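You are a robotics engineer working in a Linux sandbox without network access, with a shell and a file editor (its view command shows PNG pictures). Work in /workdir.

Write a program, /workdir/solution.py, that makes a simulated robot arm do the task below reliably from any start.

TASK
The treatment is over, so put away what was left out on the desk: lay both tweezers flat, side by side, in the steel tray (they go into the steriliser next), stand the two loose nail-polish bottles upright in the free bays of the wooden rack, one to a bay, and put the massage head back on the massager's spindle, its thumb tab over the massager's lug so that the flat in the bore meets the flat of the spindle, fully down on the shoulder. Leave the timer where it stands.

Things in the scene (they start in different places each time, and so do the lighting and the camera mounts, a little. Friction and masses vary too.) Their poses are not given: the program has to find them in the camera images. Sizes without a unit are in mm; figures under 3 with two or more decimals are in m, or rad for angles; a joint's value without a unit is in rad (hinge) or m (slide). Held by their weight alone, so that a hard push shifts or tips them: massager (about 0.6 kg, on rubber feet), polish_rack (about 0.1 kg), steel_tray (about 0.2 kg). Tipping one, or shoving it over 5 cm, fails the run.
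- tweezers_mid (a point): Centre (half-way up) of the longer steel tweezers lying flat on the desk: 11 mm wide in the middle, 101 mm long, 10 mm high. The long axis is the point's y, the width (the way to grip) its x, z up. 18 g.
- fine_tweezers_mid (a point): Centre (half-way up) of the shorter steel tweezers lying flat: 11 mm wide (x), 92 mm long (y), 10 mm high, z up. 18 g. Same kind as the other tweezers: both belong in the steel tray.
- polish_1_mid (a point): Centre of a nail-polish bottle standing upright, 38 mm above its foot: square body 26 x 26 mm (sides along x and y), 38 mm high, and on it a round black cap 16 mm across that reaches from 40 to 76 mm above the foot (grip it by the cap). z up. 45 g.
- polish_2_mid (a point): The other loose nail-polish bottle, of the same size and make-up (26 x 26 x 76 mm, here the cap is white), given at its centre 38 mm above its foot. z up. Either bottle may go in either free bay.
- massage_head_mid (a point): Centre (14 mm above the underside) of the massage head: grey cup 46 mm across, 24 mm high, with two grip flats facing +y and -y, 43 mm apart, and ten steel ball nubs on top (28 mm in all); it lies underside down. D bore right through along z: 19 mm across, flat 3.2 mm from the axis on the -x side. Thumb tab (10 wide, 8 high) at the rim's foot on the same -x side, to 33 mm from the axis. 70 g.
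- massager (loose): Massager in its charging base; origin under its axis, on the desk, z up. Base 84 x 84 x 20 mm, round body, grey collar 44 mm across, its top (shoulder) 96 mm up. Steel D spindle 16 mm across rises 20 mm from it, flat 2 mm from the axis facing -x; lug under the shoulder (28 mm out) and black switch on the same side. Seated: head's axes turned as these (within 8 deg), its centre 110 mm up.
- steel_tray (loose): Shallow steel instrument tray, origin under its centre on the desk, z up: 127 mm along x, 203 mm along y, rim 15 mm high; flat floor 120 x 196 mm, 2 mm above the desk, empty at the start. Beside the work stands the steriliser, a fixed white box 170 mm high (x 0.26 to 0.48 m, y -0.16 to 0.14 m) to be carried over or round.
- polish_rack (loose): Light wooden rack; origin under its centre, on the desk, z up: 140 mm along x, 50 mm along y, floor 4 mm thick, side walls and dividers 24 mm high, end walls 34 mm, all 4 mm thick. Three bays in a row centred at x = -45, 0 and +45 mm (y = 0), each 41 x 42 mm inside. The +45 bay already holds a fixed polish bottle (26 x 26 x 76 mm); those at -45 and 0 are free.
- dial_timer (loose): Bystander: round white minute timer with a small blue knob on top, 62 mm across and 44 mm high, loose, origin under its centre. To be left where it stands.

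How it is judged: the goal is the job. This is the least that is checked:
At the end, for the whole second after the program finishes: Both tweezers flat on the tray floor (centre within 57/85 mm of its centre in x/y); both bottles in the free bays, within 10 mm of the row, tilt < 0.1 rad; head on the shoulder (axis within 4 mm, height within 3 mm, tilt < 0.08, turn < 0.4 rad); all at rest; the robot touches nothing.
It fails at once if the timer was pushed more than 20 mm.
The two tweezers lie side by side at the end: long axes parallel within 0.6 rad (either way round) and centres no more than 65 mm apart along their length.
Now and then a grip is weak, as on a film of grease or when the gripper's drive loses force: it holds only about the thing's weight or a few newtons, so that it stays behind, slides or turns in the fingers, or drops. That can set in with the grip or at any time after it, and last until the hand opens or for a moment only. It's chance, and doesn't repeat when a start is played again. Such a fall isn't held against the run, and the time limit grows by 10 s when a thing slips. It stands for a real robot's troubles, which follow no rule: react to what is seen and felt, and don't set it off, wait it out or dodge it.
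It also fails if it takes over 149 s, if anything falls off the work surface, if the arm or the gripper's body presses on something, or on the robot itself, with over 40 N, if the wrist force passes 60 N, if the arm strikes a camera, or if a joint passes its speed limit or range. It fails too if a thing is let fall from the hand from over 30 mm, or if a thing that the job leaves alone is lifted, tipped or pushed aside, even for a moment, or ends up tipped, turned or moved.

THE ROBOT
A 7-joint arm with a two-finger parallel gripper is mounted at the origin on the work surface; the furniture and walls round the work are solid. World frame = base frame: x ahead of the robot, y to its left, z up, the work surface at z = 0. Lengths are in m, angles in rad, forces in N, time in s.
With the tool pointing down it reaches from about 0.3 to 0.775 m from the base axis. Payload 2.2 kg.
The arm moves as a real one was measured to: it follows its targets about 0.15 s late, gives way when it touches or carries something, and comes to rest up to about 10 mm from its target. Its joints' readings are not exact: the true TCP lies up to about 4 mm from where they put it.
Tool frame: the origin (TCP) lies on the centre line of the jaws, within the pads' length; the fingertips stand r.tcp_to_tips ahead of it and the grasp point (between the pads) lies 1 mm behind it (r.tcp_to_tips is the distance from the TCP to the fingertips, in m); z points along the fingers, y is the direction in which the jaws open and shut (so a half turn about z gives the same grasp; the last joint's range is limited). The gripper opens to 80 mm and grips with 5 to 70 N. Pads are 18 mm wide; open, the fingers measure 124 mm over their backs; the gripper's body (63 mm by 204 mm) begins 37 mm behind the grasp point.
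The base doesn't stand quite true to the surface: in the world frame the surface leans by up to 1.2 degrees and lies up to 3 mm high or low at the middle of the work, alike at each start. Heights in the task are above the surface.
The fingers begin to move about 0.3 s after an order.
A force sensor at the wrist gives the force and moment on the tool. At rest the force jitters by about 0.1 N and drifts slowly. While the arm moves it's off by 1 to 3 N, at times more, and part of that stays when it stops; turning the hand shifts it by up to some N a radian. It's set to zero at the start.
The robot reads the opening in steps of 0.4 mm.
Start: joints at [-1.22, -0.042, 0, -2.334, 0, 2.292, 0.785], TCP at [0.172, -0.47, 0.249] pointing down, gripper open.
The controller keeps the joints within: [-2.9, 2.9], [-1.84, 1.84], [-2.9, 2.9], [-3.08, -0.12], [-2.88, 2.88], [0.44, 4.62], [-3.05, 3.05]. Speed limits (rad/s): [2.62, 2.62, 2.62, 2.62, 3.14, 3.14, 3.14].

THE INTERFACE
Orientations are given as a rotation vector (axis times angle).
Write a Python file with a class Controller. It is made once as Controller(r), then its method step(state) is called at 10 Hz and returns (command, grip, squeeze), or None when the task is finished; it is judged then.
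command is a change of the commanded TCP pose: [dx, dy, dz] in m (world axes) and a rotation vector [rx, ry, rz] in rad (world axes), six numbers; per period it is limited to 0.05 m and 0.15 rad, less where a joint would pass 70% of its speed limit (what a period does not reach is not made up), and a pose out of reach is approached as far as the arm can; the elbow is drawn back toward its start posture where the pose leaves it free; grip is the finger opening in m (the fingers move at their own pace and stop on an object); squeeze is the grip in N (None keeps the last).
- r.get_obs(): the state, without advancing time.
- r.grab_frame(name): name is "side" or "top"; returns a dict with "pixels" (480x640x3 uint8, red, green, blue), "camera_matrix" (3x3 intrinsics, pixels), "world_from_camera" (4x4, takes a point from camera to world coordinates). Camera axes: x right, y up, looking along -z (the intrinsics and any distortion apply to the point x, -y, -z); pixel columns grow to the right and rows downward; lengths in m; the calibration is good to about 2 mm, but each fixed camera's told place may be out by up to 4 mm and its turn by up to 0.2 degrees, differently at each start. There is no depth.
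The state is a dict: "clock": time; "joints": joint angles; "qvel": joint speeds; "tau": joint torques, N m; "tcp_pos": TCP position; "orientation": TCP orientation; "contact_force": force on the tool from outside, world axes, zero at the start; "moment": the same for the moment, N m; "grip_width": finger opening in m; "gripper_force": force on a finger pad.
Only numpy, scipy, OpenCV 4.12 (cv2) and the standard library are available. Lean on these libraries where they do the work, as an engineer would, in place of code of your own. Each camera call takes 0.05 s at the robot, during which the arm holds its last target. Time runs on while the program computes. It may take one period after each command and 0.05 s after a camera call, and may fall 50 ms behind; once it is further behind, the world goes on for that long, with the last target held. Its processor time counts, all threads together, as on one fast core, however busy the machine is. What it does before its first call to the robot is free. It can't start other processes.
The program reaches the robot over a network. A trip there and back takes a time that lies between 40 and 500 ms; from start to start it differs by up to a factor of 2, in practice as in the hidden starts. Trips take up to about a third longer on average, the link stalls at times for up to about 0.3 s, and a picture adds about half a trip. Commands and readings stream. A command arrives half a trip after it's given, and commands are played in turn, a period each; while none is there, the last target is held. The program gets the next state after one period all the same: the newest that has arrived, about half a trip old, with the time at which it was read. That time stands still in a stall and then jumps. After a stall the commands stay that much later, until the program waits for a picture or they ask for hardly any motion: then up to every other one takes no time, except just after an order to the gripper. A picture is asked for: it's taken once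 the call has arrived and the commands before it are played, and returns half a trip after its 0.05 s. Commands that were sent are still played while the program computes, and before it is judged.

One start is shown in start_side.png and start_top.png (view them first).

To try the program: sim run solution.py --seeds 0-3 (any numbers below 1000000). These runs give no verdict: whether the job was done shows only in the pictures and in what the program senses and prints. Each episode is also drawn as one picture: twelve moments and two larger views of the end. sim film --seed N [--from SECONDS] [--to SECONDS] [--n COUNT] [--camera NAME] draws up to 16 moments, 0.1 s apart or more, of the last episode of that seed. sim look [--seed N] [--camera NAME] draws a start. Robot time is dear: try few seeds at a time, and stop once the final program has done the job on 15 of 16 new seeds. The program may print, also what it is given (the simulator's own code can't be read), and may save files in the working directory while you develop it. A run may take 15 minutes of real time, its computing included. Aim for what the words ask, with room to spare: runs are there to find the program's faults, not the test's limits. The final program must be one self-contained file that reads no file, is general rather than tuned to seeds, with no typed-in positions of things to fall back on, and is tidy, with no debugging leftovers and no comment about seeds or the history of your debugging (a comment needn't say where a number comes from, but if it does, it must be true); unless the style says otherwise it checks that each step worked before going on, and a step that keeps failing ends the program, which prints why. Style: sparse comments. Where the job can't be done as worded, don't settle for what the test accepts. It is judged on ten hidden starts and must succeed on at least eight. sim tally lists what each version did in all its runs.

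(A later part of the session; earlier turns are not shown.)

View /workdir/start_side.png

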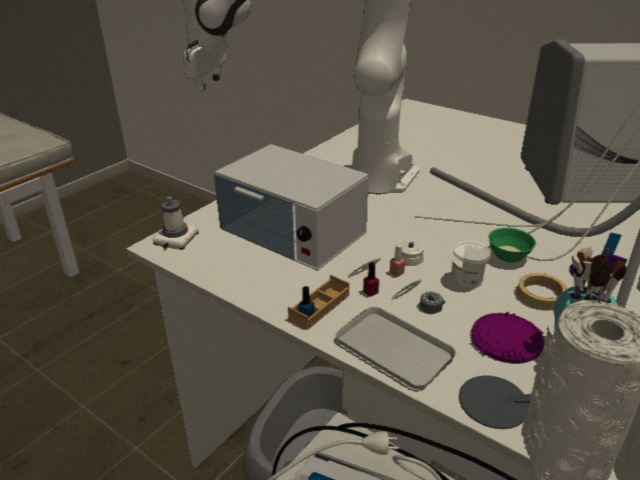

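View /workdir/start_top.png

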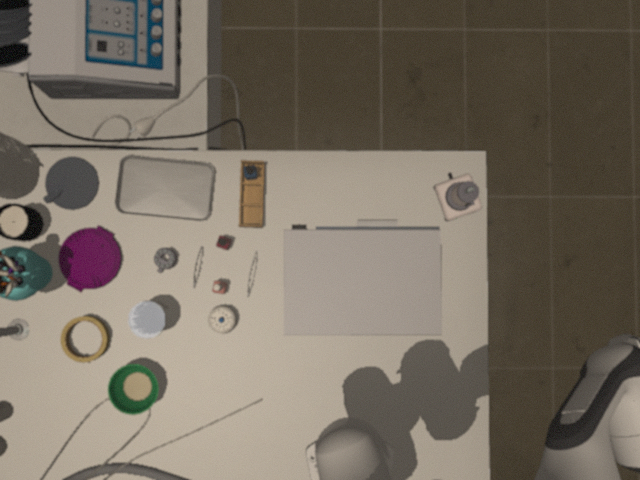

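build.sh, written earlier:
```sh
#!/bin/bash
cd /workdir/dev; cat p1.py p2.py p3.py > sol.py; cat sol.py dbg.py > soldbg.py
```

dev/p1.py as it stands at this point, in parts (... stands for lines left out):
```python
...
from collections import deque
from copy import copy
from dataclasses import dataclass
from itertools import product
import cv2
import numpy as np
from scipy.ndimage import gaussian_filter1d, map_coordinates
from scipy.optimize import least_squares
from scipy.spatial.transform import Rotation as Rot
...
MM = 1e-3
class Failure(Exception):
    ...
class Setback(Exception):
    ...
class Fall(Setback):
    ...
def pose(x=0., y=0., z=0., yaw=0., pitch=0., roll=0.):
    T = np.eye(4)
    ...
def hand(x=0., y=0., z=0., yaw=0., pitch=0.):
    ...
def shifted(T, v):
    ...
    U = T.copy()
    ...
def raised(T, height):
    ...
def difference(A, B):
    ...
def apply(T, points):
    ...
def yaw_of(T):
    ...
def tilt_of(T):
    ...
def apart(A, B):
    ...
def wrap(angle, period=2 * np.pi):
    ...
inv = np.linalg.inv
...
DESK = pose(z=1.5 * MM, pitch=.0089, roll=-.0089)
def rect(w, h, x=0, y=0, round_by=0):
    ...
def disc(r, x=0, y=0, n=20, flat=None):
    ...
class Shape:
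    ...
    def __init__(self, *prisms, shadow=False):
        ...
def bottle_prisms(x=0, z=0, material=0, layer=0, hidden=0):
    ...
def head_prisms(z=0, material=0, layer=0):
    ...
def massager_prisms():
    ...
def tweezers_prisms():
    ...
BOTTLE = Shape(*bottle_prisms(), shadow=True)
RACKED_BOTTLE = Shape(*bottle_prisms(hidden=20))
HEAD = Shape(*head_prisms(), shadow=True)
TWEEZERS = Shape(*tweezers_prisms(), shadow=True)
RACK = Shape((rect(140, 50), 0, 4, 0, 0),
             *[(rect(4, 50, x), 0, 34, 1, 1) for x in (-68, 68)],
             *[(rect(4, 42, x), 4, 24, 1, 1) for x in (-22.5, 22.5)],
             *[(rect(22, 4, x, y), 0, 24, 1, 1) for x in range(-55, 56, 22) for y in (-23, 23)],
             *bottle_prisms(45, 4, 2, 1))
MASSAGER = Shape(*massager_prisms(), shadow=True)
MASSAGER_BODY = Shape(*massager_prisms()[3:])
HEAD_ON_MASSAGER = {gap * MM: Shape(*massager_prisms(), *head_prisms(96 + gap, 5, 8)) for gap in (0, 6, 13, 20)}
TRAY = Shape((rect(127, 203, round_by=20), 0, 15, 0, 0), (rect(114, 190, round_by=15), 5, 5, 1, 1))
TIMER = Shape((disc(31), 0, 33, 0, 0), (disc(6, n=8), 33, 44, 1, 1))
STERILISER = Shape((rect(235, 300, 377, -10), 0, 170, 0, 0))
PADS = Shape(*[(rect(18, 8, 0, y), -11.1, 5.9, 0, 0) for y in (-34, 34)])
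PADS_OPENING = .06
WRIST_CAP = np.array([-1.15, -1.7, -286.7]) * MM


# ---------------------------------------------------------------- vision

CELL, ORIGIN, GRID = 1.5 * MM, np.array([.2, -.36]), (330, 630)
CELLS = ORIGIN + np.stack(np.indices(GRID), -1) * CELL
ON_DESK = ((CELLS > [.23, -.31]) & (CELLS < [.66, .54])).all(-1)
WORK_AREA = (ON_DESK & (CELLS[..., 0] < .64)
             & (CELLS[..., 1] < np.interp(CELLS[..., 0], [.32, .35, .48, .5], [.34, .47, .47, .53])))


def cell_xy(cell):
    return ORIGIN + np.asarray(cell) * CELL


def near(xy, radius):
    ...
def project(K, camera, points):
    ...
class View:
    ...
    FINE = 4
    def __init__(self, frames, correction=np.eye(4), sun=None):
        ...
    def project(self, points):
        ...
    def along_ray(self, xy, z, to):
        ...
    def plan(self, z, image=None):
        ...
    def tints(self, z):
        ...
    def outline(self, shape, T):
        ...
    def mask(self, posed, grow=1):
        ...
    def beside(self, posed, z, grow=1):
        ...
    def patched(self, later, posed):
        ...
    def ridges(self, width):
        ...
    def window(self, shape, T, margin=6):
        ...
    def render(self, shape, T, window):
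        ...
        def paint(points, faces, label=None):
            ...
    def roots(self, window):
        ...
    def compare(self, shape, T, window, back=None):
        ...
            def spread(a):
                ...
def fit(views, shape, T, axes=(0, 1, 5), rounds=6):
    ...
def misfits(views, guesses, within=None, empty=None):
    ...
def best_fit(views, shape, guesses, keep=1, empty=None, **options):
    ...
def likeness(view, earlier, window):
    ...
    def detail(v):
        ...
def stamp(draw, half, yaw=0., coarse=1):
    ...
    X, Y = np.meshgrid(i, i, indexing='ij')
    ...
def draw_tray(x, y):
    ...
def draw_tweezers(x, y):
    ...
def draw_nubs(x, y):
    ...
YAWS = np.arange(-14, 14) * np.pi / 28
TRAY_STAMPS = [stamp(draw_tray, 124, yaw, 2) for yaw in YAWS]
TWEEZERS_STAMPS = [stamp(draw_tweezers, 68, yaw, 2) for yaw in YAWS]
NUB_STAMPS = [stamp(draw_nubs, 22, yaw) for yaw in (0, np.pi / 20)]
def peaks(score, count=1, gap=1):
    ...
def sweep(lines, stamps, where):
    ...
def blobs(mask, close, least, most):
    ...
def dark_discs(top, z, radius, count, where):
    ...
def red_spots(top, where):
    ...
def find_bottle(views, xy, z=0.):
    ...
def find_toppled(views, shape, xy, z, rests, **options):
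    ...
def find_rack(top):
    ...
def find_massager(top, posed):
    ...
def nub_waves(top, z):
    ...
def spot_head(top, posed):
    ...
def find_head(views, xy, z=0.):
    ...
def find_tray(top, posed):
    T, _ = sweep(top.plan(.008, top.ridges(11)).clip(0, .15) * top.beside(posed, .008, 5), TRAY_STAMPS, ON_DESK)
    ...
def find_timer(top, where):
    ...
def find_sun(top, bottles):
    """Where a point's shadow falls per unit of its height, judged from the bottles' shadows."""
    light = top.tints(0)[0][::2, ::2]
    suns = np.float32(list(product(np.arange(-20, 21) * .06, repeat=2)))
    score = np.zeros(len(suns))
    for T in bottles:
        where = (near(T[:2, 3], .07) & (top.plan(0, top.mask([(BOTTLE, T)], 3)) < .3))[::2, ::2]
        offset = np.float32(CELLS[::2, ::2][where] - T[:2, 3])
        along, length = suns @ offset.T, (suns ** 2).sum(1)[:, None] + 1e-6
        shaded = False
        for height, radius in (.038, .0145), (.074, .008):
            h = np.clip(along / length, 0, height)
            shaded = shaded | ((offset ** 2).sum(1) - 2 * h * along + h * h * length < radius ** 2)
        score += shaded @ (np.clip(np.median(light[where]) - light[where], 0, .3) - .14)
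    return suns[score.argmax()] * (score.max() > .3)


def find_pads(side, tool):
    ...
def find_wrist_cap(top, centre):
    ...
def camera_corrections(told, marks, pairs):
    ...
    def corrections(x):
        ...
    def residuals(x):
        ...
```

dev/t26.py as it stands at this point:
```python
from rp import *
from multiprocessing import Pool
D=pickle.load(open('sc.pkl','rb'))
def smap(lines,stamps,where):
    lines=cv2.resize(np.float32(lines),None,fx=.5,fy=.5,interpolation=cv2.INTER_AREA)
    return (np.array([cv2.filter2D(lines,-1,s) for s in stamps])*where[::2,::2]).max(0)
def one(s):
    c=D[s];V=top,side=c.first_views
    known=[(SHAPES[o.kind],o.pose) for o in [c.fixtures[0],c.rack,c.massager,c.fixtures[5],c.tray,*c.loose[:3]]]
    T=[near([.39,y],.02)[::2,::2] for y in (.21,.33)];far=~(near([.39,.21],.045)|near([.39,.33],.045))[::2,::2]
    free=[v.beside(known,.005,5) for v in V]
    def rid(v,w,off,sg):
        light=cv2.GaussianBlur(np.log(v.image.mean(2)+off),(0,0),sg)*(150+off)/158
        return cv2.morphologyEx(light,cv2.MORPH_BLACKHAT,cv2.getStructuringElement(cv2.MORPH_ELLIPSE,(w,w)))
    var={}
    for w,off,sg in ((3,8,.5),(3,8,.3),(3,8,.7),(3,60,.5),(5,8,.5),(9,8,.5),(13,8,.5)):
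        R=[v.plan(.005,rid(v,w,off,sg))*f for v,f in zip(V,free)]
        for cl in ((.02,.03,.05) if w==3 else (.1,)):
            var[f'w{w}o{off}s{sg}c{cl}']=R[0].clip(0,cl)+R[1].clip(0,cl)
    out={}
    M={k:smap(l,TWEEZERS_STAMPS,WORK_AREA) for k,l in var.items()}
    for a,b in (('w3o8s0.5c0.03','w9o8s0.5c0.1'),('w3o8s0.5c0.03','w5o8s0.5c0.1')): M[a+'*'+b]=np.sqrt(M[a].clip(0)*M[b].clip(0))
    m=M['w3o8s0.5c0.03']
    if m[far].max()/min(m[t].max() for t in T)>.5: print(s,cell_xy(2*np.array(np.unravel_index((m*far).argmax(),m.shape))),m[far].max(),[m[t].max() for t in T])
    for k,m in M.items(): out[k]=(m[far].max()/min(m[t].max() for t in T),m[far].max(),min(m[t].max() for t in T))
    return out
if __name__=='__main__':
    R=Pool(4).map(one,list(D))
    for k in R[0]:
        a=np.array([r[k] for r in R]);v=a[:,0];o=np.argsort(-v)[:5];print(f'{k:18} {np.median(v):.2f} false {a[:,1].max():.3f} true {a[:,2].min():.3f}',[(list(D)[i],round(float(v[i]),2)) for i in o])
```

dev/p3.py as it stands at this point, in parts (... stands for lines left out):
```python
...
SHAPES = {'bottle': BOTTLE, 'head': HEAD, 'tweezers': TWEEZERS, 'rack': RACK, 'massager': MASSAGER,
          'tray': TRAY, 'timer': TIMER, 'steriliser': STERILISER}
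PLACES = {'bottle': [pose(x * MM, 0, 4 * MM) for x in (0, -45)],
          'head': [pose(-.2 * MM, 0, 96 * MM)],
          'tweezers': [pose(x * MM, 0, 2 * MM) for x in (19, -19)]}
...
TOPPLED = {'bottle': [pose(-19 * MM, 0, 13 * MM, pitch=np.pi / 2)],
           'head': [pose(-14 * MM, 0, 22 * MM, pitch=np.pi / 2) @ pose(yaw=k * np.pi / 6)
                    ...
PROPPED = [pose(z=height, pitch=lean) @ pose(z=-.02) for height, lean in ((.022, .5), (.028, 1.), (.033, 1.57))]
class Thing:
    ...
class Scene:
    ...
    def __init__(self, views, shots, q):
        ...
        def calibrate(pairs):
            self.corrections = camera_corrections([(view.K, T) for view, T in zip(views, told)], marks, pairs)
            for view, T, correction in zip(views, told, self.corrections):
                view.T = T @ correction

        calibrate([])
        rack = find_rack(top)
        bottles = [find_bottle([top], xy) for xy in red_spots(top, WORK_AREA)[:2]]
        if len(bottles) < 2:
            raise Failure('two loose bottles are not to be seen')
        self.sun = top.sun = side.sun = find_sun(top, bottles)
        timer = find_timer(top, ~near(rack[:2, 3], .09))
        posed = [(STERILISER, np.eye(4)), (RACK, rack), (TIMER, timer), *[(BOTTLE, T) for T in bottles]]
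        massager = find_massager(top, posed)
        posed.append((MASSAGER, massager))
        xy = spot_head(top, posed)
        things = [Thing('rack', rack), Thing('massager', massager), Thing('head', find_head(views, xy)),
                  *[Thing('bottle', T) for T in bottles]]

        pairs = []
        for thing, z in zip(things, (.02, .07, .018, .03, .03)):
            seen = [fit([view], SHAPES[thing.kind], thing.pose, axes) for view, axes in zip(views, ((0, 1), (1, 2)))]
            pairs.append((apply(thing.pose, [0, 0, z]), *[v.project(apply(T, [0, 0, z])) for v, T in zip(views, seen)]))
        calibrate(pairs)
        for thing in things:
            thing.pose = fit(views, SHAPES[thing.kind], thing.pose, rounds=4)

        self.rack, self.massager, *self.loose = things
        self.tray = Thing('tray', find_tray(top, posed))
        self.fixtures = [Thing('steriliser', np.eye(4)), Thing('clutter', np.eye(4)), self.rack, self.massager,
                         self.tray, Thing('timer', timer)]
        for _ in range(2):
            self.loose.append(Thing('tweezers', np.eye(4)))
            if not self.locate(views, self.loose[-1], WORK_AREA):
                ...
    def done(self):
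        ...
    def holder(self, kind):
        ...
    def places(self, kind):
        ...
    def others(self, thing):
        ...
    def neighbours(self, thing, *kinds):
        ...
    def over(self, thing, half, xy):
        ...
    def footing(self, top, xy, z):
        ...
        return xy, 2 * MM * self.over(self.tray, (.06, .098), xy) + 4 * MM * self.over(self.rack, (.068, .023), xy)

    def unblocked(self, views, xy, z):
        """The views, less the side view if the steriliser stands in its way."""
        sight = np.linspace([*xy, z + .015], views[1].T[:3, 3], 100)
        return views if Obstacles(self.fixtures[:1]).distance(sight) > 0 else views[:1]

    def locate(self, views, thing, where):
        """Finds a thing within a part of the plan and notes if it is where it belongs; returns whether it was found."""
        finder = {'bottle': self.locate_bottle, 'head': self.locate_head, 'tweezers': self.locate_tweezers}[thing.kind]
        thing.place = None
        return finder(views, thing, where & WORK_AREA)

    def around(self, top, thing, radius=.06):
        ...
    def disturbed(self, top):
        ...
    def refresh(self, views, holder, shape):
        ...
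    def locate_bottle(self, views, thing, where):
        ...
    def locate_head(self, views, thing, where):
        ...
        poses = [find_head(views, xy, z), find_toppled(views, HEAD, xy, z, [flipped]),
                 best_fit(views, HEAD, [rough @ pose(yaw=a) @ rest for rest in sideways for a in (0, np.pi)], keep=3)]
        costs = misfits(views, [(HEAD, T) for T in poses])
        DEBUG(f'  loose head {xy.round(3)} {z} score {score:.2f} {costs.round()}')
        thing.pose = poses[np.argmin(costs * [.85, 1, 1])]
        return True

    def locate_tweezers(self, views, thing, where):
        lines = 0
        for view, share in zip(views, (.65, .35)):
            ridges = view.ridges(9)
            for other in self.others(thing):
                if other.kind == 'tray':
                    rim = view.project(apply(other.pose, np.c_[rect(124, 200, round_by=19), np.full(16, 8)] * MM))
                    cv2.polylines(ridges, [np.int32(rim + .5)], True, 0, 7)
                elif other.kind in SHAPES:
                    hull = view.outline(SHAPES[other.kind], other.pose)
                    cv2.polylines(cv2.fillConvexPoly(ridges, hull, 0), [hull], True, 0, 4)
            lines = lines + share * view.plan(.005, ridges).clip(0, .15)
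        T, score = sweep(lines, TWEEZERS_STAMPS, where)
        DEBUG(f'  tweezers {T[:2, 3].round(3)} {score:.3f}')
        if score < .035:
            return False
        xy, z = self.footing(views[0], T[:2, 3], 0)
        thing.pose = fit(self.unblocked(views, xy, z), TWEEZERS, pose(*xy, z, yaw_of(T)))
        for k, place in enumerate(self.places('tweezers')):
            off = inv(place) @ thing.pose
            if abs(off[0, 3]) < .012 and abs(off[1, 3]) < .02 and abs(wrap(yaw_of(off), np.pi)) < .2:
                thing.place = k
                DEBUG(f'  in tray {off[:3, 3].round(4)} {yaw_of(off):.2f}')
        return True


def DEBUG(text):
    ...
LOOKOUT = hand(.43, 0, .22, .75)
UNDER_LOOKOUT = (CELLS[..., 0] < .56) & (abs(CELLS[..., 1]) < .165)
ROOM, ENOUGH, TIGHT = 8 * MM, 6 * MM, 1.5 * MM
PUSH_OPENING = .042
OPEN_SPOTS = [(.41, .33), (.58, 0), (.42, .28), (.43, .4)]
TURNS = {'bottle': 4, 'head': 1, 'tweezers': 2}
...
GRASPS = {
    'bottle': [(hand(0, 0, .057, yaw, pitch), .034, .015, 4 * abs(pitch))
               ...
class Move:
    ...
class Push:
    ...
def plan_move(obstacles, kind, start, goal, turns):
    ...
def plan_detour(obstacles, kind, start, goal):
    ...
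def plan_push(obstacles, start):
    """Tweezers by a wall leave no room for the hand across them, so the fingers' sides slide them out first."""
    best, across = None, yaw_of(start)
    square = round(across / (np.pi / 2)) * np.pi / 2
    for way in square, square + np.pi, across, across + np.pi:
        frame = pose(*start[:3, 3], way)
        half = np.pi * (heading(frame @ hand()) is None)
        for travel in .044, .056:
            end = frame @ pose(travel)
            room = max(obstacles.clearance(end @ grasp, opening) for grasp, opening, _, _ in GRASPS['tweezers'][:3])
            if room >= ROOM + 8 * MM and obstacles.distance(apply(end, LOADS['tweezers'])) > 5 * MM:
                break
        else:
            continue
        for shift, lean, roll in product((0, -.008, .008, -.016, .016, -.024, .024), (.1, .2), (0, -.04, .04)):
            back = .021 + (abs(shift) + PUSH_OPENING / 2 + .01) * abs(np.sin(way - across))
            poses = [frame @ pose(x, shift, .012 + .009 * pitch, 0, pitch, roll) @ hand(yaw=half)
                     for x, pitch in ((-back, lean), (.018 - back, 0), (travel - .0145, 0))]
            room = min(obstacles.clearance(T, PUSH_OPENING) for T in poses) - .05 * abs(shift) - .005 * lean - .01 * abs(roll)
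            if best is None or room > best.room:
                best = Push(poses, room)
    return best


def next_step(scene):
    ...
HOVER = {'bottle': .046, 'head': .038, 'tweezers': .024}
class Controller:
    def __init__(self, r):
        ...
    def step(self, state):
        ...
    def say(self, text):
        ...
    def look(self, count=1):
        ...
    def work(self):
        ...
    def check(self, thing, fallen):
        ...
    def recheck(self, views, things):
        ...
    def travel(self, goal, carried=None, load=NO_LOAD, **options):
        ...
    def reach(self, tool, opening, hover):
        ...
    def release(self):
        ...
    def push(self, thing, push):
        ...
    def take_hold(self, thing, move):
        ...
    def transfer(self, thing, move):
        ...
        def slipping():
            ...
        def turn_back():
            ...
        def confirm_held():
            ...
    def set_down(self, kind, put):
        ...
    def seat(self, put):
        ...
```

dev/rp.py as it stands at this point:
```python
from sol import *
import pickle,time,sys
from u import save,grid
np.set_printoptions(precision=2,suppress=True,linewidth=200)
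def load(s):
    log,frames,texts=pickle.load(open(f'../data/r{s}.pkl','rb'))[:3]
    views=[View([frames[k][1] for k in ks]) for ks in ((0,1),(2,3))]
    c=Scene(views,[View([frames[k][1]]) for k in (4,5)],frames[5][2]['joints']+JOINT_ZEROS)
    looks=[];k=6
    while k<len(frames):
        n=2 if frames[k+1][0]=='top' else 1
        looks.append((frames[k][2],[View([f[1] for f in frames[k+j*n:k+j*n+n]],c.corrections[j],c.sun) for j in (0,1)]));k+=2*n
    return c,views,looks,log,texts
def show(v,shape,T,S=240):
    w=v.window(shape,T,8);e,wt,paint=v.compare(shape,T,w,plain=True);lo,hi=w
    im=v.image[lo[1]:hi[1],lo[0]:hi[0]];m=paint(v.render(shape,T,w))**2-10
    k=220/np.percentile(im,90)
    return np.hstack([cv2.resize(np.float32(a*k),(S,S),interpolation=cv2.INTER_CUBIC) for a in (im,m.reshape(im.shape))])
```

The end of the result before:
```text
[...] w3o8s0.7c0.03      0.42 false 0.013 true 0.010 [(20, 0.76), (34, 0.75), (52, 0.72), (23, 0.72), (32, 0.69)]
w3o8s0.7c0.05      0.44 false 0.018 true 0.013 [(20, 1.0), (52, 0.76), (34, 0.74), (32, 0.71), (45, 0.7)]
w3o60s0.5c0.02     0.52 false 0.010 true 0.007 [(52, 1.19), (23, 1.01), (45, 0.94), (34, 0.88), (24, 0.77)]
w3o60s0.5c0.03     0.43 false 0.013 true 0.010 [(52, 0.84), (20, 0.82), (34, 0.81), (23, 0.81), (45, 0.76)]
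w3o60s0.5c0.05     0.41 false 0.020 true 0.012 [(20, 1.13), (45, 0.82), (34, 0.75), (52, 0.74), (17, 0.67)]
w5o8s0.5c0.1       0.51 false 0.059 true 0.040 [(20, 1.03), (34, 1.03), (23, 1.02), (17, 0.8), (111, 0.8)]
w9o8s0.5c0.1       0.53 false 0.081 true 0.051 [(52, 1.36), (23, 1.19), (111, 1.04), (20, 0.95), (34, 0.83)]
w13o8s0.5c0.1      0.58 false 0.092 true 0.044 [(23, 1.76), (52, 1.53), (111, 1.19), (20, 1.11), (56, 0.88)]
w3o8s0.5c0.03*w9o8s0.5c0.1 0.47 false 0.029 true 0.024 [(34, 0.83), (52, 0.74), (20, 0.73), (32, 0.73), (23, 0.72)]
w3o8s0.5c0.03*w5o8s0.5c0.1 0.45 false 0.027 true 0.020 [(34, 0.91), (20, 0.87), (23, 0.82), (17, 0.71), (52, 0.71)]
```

```bash
cd /workdir/dev && python3 - <<'E'
s=open('p1.py').read()
s=s.replace("WORK_AREA = (ON_DESK & (CELLS[..., 0] < .64)\n","WORK_AREA = (ON_DESK & (CELLS[..., 0] < .635) & (CELLS[..., 1] > -.29)\n")
open('p1.py','w').write(s)
s=open('t26.py').read()
s=s.replace("far=~(near([.39,.21],.045)|near([.39,.33],.045))[::2,::2]","far=~((abs(CELLS[...,0]-.39)<.1)&((abs(CELLS[...,1]-.21)<.025)|(abs(CELLS[...,1]-.33)<.025)))[::2,::2]")
s=s.replace("((3,8,.5),(3,8,.3),(3,8,.7),(3,60,.5),(5,8,.5),(9,8,.5),(13,8,.5))","((3,8,.5),(3,8,.7),(3,8,.9),(3,40,.7),(5,8,.5),(9,8,.5))")
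s=s.replace("('w3o8s0.5c0.03','w9o8s0.5c0.1'),('w3o8s0.5c0.03','w5o8s0.5c0.1')","('w3o8s0.7c0.03','w9o8s0.5c0.1'),('w3o8s0.7c0.03','w5o8s0.5c0.1')").replace("m=M['w3o8s0.5c0.03']","m=M['w3o8s0.7c0.03']").replace(">.5: print",">.4: print")
open('t26.py','w').write(s)
E
./build.sh; OMP_NUM_THREADS=1 python3 t26.py
```

```text
23 [0.34 0.18] 0.0074574533 [np.float32(0.011130847), np.float32(0.01983686)]
2 [0.47 0.25] 0.0075159054 [np.float32(0.018785978), np.float32(0.021054447)]
52 [0.41 0.3 ] 0.0051233643 [np.float32(0.011393865), np.float32(0.011455494)]
20 [0.42 0.45] 0.007089728 [np.float32(0.017956428), np.float32(0.013063584)]
w3o8s0.5c0.02      0.16 false 0.006 true 0.007 [(20, 0.77), (52, 0.64), (23, 0.6), (30, 0.32), (34, 0.31)]
w3o8s0.5c0.03      0.12 false 0.007 true 0.011 [(20, 0.55), (52, 0.52), (23, 0.46), (2, 0.29), (30, 0.26)]
w3o8s0.5c0.05      0.11 false 0.010 true 0.015 [(20, 0.53), (52, 0.45), (23, 0.42), (2, 0.3), (34, 0.23)]
w3o8s0.7c0.02      0.12 false 0.006 true 0.008 [(23, 0.69), (20, 0.57), (52, 0.5), (2, 0.4), (111, 0.39)]
w3o8s0.7c0.03      0.12 false 0.008 true 0.010 [(23, 0.67), (20, 0.54), (52, 0.45), (2, 0.4), (50, 0.32)]
w3o8s0.7c0.05      0.13 false 0.010 true 0.013 [(23, 0.61), (20, 0.58), (52, 0.49), (2, 0.41), (50, 0.34)]
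w3o8s0.9c0.02      0.14 false 0.006 true 0.007 [(23, 0.87), (52, 0.68), (20, 0.61), (111, 0.52), (2, 0.49)]
w3o8s0.9c0.03      0.15 false 0.008 true 0.008 [(23, 0.84), (20, 0.66), (52, 0.64), (2, 0.51), (111, 0.46)]
w3o8s0.9c0.05      0.18 false 0.010 true 0.010 [(23, 0.77), (20, 0.7), (52, 0.7), (2, 0.55), (50, 0.47)]
w3o40s0.7c0.02     0.12 false 0.006 true 0.008 [(23, 0.7), (20, 0.58), (52, 0.49), (2, 0.39), (111, 0.38)]
w3o40s0.7c0.03     0.12 false 0.007 true 0.010 [(23, 0.67), (20, 0.58), (52, 0.45), (2, 0.4), (50, 0.31)]
w3o40s0.7c0.05     0.14 false 0.010 true 0.012 [(20, 0.62), (23, 0.61), (52, 0.5), (2, 0.41), (50, 0.33)]
w5o8s0.5c0.1       0.16 false 0.045 true 0.040 [(23, 1.02), (20, 0.82), (111, 0.78), (52, 0.66), (2, 0.47)]
w9o8s0.5c0.1       0.15 false 0.081 true 0.051 [(52, 1.36), (23, 1.19), (111, 1.04), (20, 0.95), (25, 0.71)]
w3o8s0.7c0.03*w9o8s0.5c0.1 0.12 false 0.023 true 0.023 [(23, 0.75), (52, 0.74), (20, 0.72), (111, 0.57), (2, 0.46)]
w3o8s0.7c0.03*w5o8s0.5c0.1 0.12 false 0.017 true 0.020 [(23, 0.79), (20, 0.66), (52, 0.52), (111, 0.48), (2, 0.43)]
```

```bash
cd /workdir/dev && python3 - <<'E'
s=open('p3.py').read()
old=s[s.index("    def locate_tweezers("):s.index("        xy, z = self.footing(views[0], T[:2, 3], 0)")]
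new='''    def locate_tweezers(self, views, thing, where):
        """Goes by the blades, which make thinner lines than any shadow."""
        posed = self.neighbours(thing, *SHAPES.keys() - {'tray'})
        rim = apply(self.tray.pose, np.c_[rect(124, 200, round_by=19), np.full(16, 8)] * MM)
        lines = 0
        for view in views:
            ridges = cv2.polylines(view.ridges(3), [np.int32(view.project(rim) + .5)], True, 0, 7)
            lines = lines + view.plan(.005, ridges).clip(0, .05) * view.beside(posed, .005, 5)
        T, score = sweep(lines, TWEEZERS_STAMPS, where)
        DEBUG(f'  tweezers {T[:2, 3].round(3)} {score:.4f}')
        self.guess = T, score
        if score < .008:
            return False
'''
s=s.replace(old,new)
s=s.replace("if not self.locate(views, self.loose[-1], WORK_AREA):","if not self.locate(views, self.loose[-1], top.beside([(TRAY, self.tray.pose)], 0)):")
s=s.replace('''    def locate(self, views, thing, where):''','''    def locate(self, views, thing, where):''')
open('p3.py','w').write(s)
s=open('p1.py').read()
s=s.replace("suns = np.float32(list(product(np.arange(-20, 21) * .06, repeat=2)))","suns = np.float32(list(product(np.sinh(np.arange(-22, 23) * .06), repeat=2)))")
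open('p1.py','w').write(s)
E
./build.sh; cat > t28.py <<'E'
from rp import *
import sol
sol.DEBUG=lambda t:None
from multiprocessing import Pool
def one(s):
    t=time.time();c,views,looks,log,texts=load(s);t=time.time()-t;out=f'{s:3} {t:.1f} sun {c.sun} '
    for th in c.loose[3:]:
        c.locate(views,th,c.around(views[0],th));g,sc=c.guess;d=inv(g)@th.pose
        out+=f'| {th.pose[0,3]*1e3:.0f} {th.pose[1,3]*1e3:.0f} {sc:.3f} off {d[0,3]*1e3:4.1f} {d[1,3]*1e3:4.1f} {yaw_of(d):5.2f} '
    th=Thing('tweezers',c.tray.pose);one=[View([f],C,c.sun) for f,C in zip([pickle.load(open(f'../data/r{s}.pkl','rb'))[1][k][1] for k in (4,5)],c.corrections)]
    c.locate(one,th,c.around(one[0],th,.08));out+=f'empty {c.guess[1]:.4f}'
    if looks and s not in (111,6):
        for th,T in zip(c.loose,c.places('head')+c.places('bottle')+c.places('tweezers')): th.pose=T
        for th in c.loose[3:]: c.locate(looks[-1][1],th,c.around(views[0],th));out+=f' in {c.guess[1]:.3f} {th.place}'
    return out,c
if __name__=='__main__':
    S=[int(a) for a in sys.argv[1:]] or [0,1,2,3,5,6,7,8,16,17,111,*range(20,60)]
    R=Pool(4).map(one,S)
    for r in R: print(r[0])
E
OMP_NUM_THREADS=1 python3 t28.py
```

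```text
  0 1.6 sun [ 0.   -0.18] | 393 328 0.043 off -0.1  0.1  0.05 | 379 212 0.034 off -1.3  1.1  0.03 empty 0.0025 in 0.034 0 in 0.034 1
  1 1.4 sun [-0.  0.] | 389 328 0.043 off -0.3  0.7 -0.04 | 400 210 0.040 off  0.9 -1.6  0.00 empty 0.0027 in 0.034 0 in 0.035 1
  2 1.6 sun [ 0.  -0.5] | 396 329 0.033 off -1.4 -2.8 -0.05 | 395 210 0.033 off -2.0 -0.8 -0.03 empty 0.0024 in 0.038 0 in 0.036 1
  3 1.3 sun [ 0. -0.] | 394 332 0.042 off -1.2 -1.8  0.02 | 393 211 0.032 off -0.3  3.0  0.04 empty 0.0026 in 0.031 0 in 0.003 None
  5 1.3 sun [-0.  0.] | 391 333 0.041 off  0.9  1.7 -0.04 | 401 214 0.040 off  0.2 -0.3  0.03 empty 0.0021 in 0.041 0 in 0.041 1
  6 1.2 sun [-0.  0.] | 386 335 0.037 off -1.2  2.1 -0.06 | 403 214 0.037 off -0.5  1.9  0.04 empty 0.0022
  7 1.3 sun [-0.  0.] | 398 333 0.046 off -1.0 -2.5  0.01 | 391 211 0.044 off -0.2  1.4 -0.02 empty 0.0025 in 0.037 0 in 0.034 1
  8 1.3 sun [0. 0.] | 393 332 0.040 off -0.3  3.8 -0.06 | 383 213 0.027 off -0.5  0.8  0.01 empty 0.0023 in 0.037 0 in 0.039 1
 16 1.3 sun [-0.  0.] | 384 329 0.043 off -0.3  3.4 -0.04 | 398 214 0.039 off -0.4 -3.6 -0.04 empty 0.0030 in 0.036 0 in 0.036 1
 17 1.5 sun [-0.12 -0.06] | 396 324 0.042 off -0.6 -3.6 -0.02 | 404 213 0.030 off  1.1 -3.6  0.04 empty 0.0040 in 0.033 0 in 0.031 1
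111 1.4 sun [1.21 0.  ] | 397 333 0.036 off  0.2 -2.2  0.02 | 403 209 0.026 off -0.8 -4.7 -0.01 empty 0.0096
 20 1.3 sun [-0.  0.] | 382 208 0.027 off  0.2  3.9 -0.04 | 378 330 0.015 off -1.8 -3.2  0.04 empty 0.0054
 21 1.5 sun [-0.06  0.3 ] | 383 337 0.044 off -0.2  1.2 -0.00 | 383 213 0.033 off  0.5 -0.8 -0.02 empty 0.0027
 22 1.2 sun [ 0. -0.] | 382 330 0.038 off  1.0  1.0 -0.03 | 387 208 0.038 off -0.6  0.3 -0.05 empty 0.0026
 23 1.5 sun [-0.37 -1.74] | 395 330 0.032 off  3.0 -1.4  0.01 | 386 208 0.019 off -3.9 -6.3 -0.10 empty 0.0028
 24 1.5 sun [-0.12  0.06] | 388 328 0.042 off -0.3  0.9 -0.04 | 378 213 0.030 off -0.9 -0.2  0.04 empty 0.0029
 25 1.5 sun [-1.03 -0.06] | 398 327 0.036 off  0.6 -1.0 -0.05 | 398 207 0.030 off  0.7  5.4  0.03 empty 0.0057
 26 1.4 sun [ 0.18 -0.06] | 399 328 0.043 off -0.6  0.5  0.02 | 394 208 0.042 off  0.2  2.1  0.02 empty 0.0029
 27 1.3 sun [-0.06  0.24] | 398 208 0.044 off  0.2  2.7 -0.01 | 385 333 0.040 off  0.5 -2.0 -0.05 empty 0.0024
 28 1.5 sun [-0.18  0.12] | 391 332 0.044 off -1.2 -1.4 -0.02 | 383 214 0.029 off -0.2  0.9 -0.01 empty 0.0021
 29 1.3 sun [-0.  0.] | 388 325 0.043 off  0.6  1.6 -0.04 | 398 211 0.035 off -0.6 -0.3 -0.08 empty 0.0026
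 30 1.4 sun [-0.06  0.57] | 390 211 0.034 off -0.7  5.5  0.01 | 396 331 0.034 off -0.5  0.4  0.03 empty 0.0031
 31 1.8 sun [-0.18  0.18] | 388 325 0.044 off  0.3  0.8  0.04 | 397 208 0.029 off -0.1 -4.3  0.00 empty 0.0022
 32 1.2 sun [-0. -0.] | 384 326 0.038 off  1.2 -2.7 -0.05 | 415 211 0.032 off  0.2 -4.4  0.03 empty 0.0026
 33 1.4 sun [0.06 0.57] | 380 331 0.041 off  0.2 -1.1 -0.04 | 388 208 0.036 off  0.1  0.8  0.01 empty 0.0026
 34 1.3 sun [-0.  0.] | 383 330 0.039 off -0.9 -2.0 -0.05 | 382 213 0.015 off -1.8  7.3  0.05 empty 0.0028
 35 1.5 sun [ 0.12 -0.18] | 392 332 0.040 off  0.3  3.6  0.04 | 391 207 0.039 off  0.5 -2.0 -0.04 empty 0.0030
 36 1.3 sun [-0.  0.] | 391 328 0.043 off -0.5  2.0 -0.01 | 402 208 0.040 off  0.3  3.7 -0.05 empty 0.0027
 37 1.4 sun [ 0. -0.] | 396 325 0.041 off -0.3  0.7  0.00 | 398 211 0.031 off -0.2 -3.7 -0.02 empty 0.0021
 38 1.4 sun [ 0.   -0.24] | 392 328 0.045 off  0.1 -0.8  0.01 | 396 210 0.033 off  0.3  0.3 -0.04 empty 0.0020
 39 1.4 sun [ 0.24 -0.06] | 402 334 0.040 off -0.4  0.4  0.02 | 385 208 0.035 off -0.4  0.8  0.04 empty 0.0029
 40 1.5 sun [ 0.06 -0.12] | 398 335 0.043 off  0.8  0.9 -0.01 | 381 207 0.031 off -0.3 -0.3 -0.02 empty 0.0025
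 41 1.3 sun [-0.  0.] | 379 334 0.042 off  0.2  1.7 -0.05 | 397 211 0.035 off -0.5 -1.6 -0.04 empty 0.0031
 42 1.3 sun [-0.24  0.  ] | 380 334 0.042 off -0.3  2.6 -0.01 | 400 210 0.036 off  0.5  1.0  0.02 empty 0.0024
 43 1.3 sun [0. 0.] | 388 210 0.044 off  0.4  0.8  0.00 | 401 335 0.039 off  1.3  2.5 -0.07 empty 0.0026
 44 1.4 sun [-0.64  0.24] | 401 331 0.038 off  0.1 -0.3  0.01 | 406 211 0.031 off -0.3  1.9 -0.00 empty 0.0033
 45 1.4 sun [-0.78 -0.64] | 398 331 0.026 off -0.5 -0.9  0.01 | 390 214 0.018 off -0.2 -0.2 -0.06 empty 0.0033
 46 1.5 sun [0.18 0.12] | 381 330 0.046 off -0.9 -3.2  0.02 | 380 213 0.043 off -1.0  0.3  0.06 empty 0.0028
 47 1.3 sun [-0. -0.] | 396 335 0.042 off -1.4 -0.8  0.04 | 399 211 0.041 off -0.5  0.5  0.05 empty 0.0026
 48 1.3 sun [-0.3   0.06] | 395 334 0.045 off  0.2  0.3  0.03 | 391 208 0.034 off -0.3  0.8 -0.03 empty 0.0024
 49 1.4 sun [0.24 0.06] | 384 334 0.043 off -0.4  3.1  0.04 | 399 214 0.040 off -0.3  2.8  0.03 empty 0.0021
 50 1.4 sun [ 0.06 -0.43] | 400 324 0.032 off  0.4 -1.7 -0.02 | 393 208 0.028 off  0.2 -8.5  0.04 empty 0.0022
 51 1.4 sun [ 0.24 -0.12] | 396 210 0.040 off -0.7 -0.8  0.00 | 391 336 0.040 off  0.6 -1.9 -0.01 empty 0.0024
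 52 1.3 sun [-0. -0.] | 386 327 0.018 off  0.0 -4.8  0.04 | 388 211 0.017 off -0.1  1.3  0.02 empty 0.0039
 53 1.3 sun [-0.  0.] | 395 326 0.038 off  1.5  2.4 -0.04 | 394 209 0.037 off -0.7  1.0 -0.06 empty 0.0030
 54 1.4 sun [-0.  0.] | 402 326 0.041 off  1.1 -2.4 -0.03 | 382 212 0.034 off -0.7  4.2  0.02 empty 0.0025
 55 1.4 sun [-0.12  0.  ] | 387 207 0.044 off  0.8  0.7 -0.02 | 393 337 0.040 off  0.1 -0.1 -0.01 empty 0.0025
 56 1.3 sun [-0.43  0.24] | 385 328 0.036 off -0.1  1.9  0.04 | 381 213 0.031 off -0.6  2.7  0.05 empty 0.0028
 57 1.3 sun [ 0.12 -0.06] | 401 211 0.042 off -0.1  0.7  0.05 | 387 331 0.041 off  0.0 -0.2 -0.06 empty 0.0023
 58 1.3 sun [0.18 0.24] | 401 331 0.039 off  0.0 -0.5 -0.04 | 395 208 0.027 off -0.9 -3.5 -0.06 empty 0.0031
 59 1.2 sun [-0.  0.] | 380 329 0.041 off -1.1 -2.2  0.01 | 392 213 0.030 off -0.4  0.9  0.01 empty 0.0020
```

```bash
cd /workdir/dev && python3 - <<'E'
s=open('p3.py').read()
old=s[s.index("        lines = 0\n"):s.index("        DEBUG(f'  tweezers {T")]
new='''        lines, seen = [], [view.beside(posed, .005, 5) for view in views]
        for view in views:
            ridges = cv2.polylines(view.ridges(3), [np.int32(view.project(rim) + .5)], True, 0, 7)
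            lines.append(view.plan(.005, ridges).clip(0, .05))
        T, score = sweep(np.ma.array(lines, mask=np.invert(seen)).mean(0).filled(0) * seen[0], TWEEZERS_STAMPS, where)
'''
s=s.replace(old,new).replace("if score < .008:","if score < .005:")
open('p3.py','w').write(s)
E
./build.sh; OMP_NUM_THREADS=1 python3 t28.py | cut -c1-4,22-
```

```text
  0 .18] | 393 328 0.022 off -0.1  0.1  0.05 | 380 213 0.018 off  0.8 -3.5  0.03 empty 0.0013 in 0.017 0 in 0.017 1
  1  | 389 328 0.021 off -0.3  0.7 -0.04 | 400 210 0.021 off  0.9 -1.6  0.00 empty 0.0014 in 0.017 0 in 0.017 1
  2 5] | 395 210 0.017 off -2.0 -0.8 -0.03 | 396 329 0.017 off -1.4 -2.8 -0.05 empty 0.0012 in 0.019 0 in 0.018 1
  3  | 394 332 0.021 off -1.2 -1.8  0.02 | 393 211 0.020 off -0.3  3.0  0.04 empty 0.0013 in 0.015 0 in 0.001 None
  5  | 391 333 0.021 off  0.9  1.7 -0.04 | 401 214 0.020 off  0.2 -0.3  0.03 empty 0.0010 in 0.020 0 in 0.021 1
  6  | 386 335 0.018 off -1.2  2.1 -0.06 | 403 214 0.018 off -0.5  1.9  0.04 empty 0.0011
  7  | 399 332 0.023 off -1.2 -0.4  0.01 | 391 211 0.021 off -0.2  1.4 -0.02 empty 0.0013 in 0.019 0 in 0.017 1
  8  393 332 0.020 off -0.3  3.8 -0.06 | 383 213 0.018 off -0.5  0.8  0.01 empty 0.0012 in 0.018 0 in 0.019 1
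 16  | 384 329 0.021 off -0.3  3.4 -0.04 | 398 214 0.020 off -0.1 -0.7 -0.04 empty 0.0015 in 0.018 0 in 0.018 1
 17 .06] | 396 324 0.021 off -0.6 -3.6 -0.02 | 402 213 0.018 off  1.1 -0.0 -0.07 empty 0.0020 in 0.016 0 in 0.015 1
111  ] | 397 333 0.018 off  0.2 -2.2  0.02 | 389 209 0.015 off -1.3  0.1  0.03 empty 0.0048
 20  | 382 208 0.013 off  0.2  3.9 -0.04 | 378 330 0.008 off -1.8 -3.2  0.04 empty 0.0027
 21 .3 ] | 383 337 0.022 off -0.2  1.2 -0.00 | 383 213 0.020 off  0.5 -0.8 -0.02 empty 0.0014
 22  | 382 330 0.019 off  1.0  1.0 -0.03 | 387 208 0.019 off -0.6  0.3 -0.05 empty 0.0013
 23 .74] | 395 330 0.016 off  3.0 -1.4  0.01 | 386 208 0.008 off -3.9 -6.3 -0.10 empty 0.0014
 24 .06] | 388 328 0.021 off -0.3  0.9 -0.04 | 378 213 0.018 off -0.9 -0.2  0.04 empty 0.0015
 25 .06] | 398 327 0.018 off  0.6 -1.0 -0.05 | 398 207 0.015 off  0.7  5.4  0.03 empty 0.0028
 26 .06] | 394 208 0.022 off  0.2  2.1  0.02 | 399 328 0.022 off -0.6  0.5  0.02 empty 0.0015
 27 .24] | 398 208 0.021 off  0.2  2.7 -0.01 | 385 333 0.020 off  0.5 -2.0 -0.05 empty 0.0012
 28 .12] | 391 332 0.022 off -1.2 -1.4 -0.02 | 383 214 0.019 off -0.2  0.9 -0.01 empty 0.0011
 29  | 388 325 0.021 off  0.6  1.6 -0.04 | 398 211 0.019 off -0.3 -1.1  0.03 empty 0.0013
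 30 .57] | 390 211 0.018 off -0.6  2.8  0.00 | 396 331 0.017 off -0.5  0.4  0.03 empty 0.0015
 31 .18] | 388 325 0.022 off  0.3  0.8  0.04 | 383 210 0.017 off -1.1  0.1  0.03 empty 0.0011
 32  | 384 326 0.019 off  1.2 -2.7 -0.05 | 401 211 0.018 off  0.2 -0.3 -0.03 empty 0.0013
 33 7] | 380 331 0.020 off  0.2 -1.1 -0.04 | 388 208 0.019 off  0.1  0.8  0.01 empty 0.0013
 34  | 383 330 0.020 off -0.9 -2.0 -0.05 | 383 214 0.013 off -0.1 -1.1  0.05 empty 0.0014
 35 .18] | 392 332 0.020 off  0.3  3.6  0.04 | 391 207 0.019 off  0.5 -2.0 -0.04 empty 0.0015
 36  | 391 328 0.021 off -0.5  2.0 -0.01 | 402 208 0.020 off  0.3  3.7 -0.05 empty 0.0013
 37  | 396 325 0.020 off -0.3  0.7  0.00 | 382 212 0.016 off -1.6  1.9  0.02 empty 0.0011
 38 .24] | 392 328 0.023 off  0.1 -0.8  0.01 | 396 210 0.019 off  0.3  0.3 -0.04 empty 0.0010
 39 .06] | 402 334 0.020 off -0.4  0.4  0.02 | 385 208 0.018 off -0.4  0.8  0.04 empty 0.0015
 40 .12] | 398 335 0.021 off  0.8  0.9 -0.01 | 381 207 0.019 off -0.3 -0.3 -0.02 empty 0.0012
 41  | 379 334 0.021 off  0.2  1.7 -0.05 | 391 211 0.019 off  0.3  2.0  0.03 empty 0.0016
 42 .  ] | 380 334 0.021 off -0.3  2.6 -0.01 | 400 210 0.020 off  0.5  1.0  0.02 empty 0.0012
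 43  388 210 0.022 off  0.4  0.8  0.00 | 401 335 0.020 off  1.3  2.5 -0.07 empty 0.0013
 44 .24] | 401 331 0.019 off  0.1 -0.3  0.01 | 404 211 0.016 off -0.0  0.3 -0.00 empty 0.0016
 45 .64] | 398 331 0.013 off -0.5 -0.9  0.01 | 390 214 0.009 off -0.2 -0.2 -0.06 empty 0.0016
 46 2] | 381 330 0.023 off -0.9 -3.2  0.02 | 380 213 0.021 off -1.0  0.3  0.06 empty 0.0014
 47  | 399 211 0.020 off -0.5  0.5  0.05 | 396 335 0.020 off -1.4 -0.8  0.04 empty 0.0013
 48 .06] | 397 334 0.022 off -0.4  1.7  0.03 | 391 208 0.017 off -0.3  0.8 -0.03 empty 0.0012
 49 6] | 384 334 0.021 off -0.4  3.1  0.04 | 399 214 0.020 off -0.3  2.8  0.03 empty 0.0010
 50 .43] | 400 324 0.016 off  0.4 -1.7 -0.02 | 381 207 0.013 off -1.7  0.8 -0.07 empty 0.0011
 51 .12] | 396 210 0.020 off -0.7 -0.8  0.00 | 391 336 0.020 off  0.6 -1.9 -0.01 empty 0.0012
 52  | 381 211 0.009 off  0.1 -2.4 -0.02 | 386 327 0.009 off  0.0 -4.8  0.04 empty 0.0019
 53  | 395 326 0.019 off  1.5  2.4 -0.04 | 394 209 0.019 off -0.7  1.0 -0.06 empty 0.0015
 54  | 402 326 0.021 off  1.1 -2.4 -0.03 | 382 212 0.017 off -0.7  4.2  0.02 empty 0.0013
 55 .  ] | 387 207 0.022 off  0.8  0.7 -0.02 | 393 337 0.020 off  0.1 -0.1 -0.01 empty 0.0012
 56 .24] | 385 328 0.018 off -0.1  1.9  0.04 | 381 213 0.016 off -0.6  2.7  0.05 empty 0.0014
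 57 .06] | 401 211 0.021 off -0.1  0.7  0.05 | 387 331 0.021 off  0.0 -0.2 -0.06 empty 0.0011
 58 4] | 401 331 0.020 off  0.0 -0.5 -0.04 | 389 208 0.017 off  0.0 -0.6  0.02 empty 0.0015
 59  | 380 329 0.021 off -1.1 -2.2  0.01 | 390 213 0.018 off -0.2 -0.2  0.01 empty 0.0010
```

```bash
cd /workdir/dev && python3 - <<'E'
s=open('p3.py').read()
def rep(a,b):
    global s
    assert s.count(a)==1,a
    s=s.replace(a,b)
rep("if score < .005:","if score < .004:")
rep('''    best, across = None, yaw_of(start)
''','''    def room_at(T):
        return max(obstacles.clearance(T @ grasp, opening) for grasp, opening, _, _ in GRASPS['tweezers'][:3])

    if room_at(start) >= ROOM:
        return None
    best, across = None, yaw_of(start)
''')
rep('''            room = max(obstacles.clearance(end @ grasp, opening) for grasp, opening, _, _ in GRASPS['tweezers'][:3])
            if room >= ROOM + 8 * MM and''','''            if room_at(end) >= ROOM + 8 * MM and''')
open('p3.py','w').write(s)
E
./build.sh; cat > t29.py <<'E'
from rp import *
import sol
from multiprocessing import Pool
D=pickle.load(open('sc.pkl','rb'))
def one(s):
    c=D[s];top=c.first_views[0];T0=View.tints;bad=[]
    for k,dh in ((.6,0),(.75,0),(1.3,0),(1.6,0),(1,-10),(1,10)):
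        top.tints=lambda z:(lambda l,h,v:(l,h+dh,v*k))(*T0(top,z))
        sp=red_spots(top,WORK_AREA)[:2]
        if len(sp)<2 or max(min(np.linalg.norm(p-b.pose[:2,3]) for p in sp) for b in c.loose[1:3])>.008: bad.append(('bottle',k,dh))
        try:
            if apart(find_timer(top,~near(c.rack.pose[:2,3],.09)),c.fixtures[5].pose)>.005: bad.append(('timer',k,dh))
        except Failure: bad.append(('notimer',k,dh))
        try:
            R=find_rack(top)
            if apart(R,c.rack.pose)>.003 or abs(wrap(yaw_of(R)-yaw_of(c.rack.pose)))>.05: bad.append(('rack',k,dh))
        except Failure: bad.append(('norack',k,dh))
    return s,bad
if __name__=='__main__':
    import collections
    C=collections.defaultdict(list)
    for s,b in Pool(4).map(one,list(D)):
        for x in b: C[x].append(s)
    for k in sorted(C): print(k,C[k])
E
OMP_NUM_THREADS=1 python3 t25.py | tail -8;  OMP_NUM_THREADS=1 python3 t29.py
```

```text
mass 0.22 [(20, 0.38), (111, 0.37), (31, 0.36), (2, 0.35), (24, 0.32)]
yaw 0.37 [(31, 0.72), (1, 0.57), (24, 0.55), (28, 0.52), (49, 0.52)]
misfit 0.57 [(2, 0.89), (37, 0.84), (50, 0.78), (3, 0.78), (56, 0.77)]
head 0.25 [(2, 0.58), (35, 0.49), (45, 0.43), (38, 0.43), (51, 0.43)]
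headpos 4.54 [(47, 10.16), (33, 8.97), (23, 8.53), (32, 8.23), (59, 8.11)]
headyaw 0.28 [(43, 0.51), (8, 0.48), (1, 0.46), (23, 0.46), (17, 0.45)]
massyaw 0.23 [(49, 0.41), (59, 0.39), (20, 0.39), (111, 0.38), (52, 0.37)]
tray 11.0 [(25, 24.94), (56, 20.27), (8, 19.88), (31, 19.64), (46, 18.26)]
('bottle', 0.6, 0) [0, 6, 25, 35, 40, 50, 58]
('bottle', 1, -10) [0, 1, 2, 3, 111, 20, 23, 26, 27, 28, 29, 30, 32, 33, 35, 41, 44, 45, 47, 48, 50, 52, 53, 56, 57]
('bottle', 1, 10) [5, 8, 51]
('bottle', 1.6, 0) [17]
('norack', 0.6, 0) [20, 25, 41, 58]
('norack', 0.75, 0) [20]
('norack', 1.6, 0) [53]
('notimer', 0.6, 0) [17, 21, 34, 35, 54]
('rack', 0.6, 0) [50]
('rack', 1.3, 0) [5]
('rack', 1.6, 0) [20, 36, 43]
('timer', 1.3, 0) [17, 27, 43, 44, 48, 52]
('timer', 1.6, 0) [1, 20, 27, 30, 31, 43, 50, 52, 55, 56]
```

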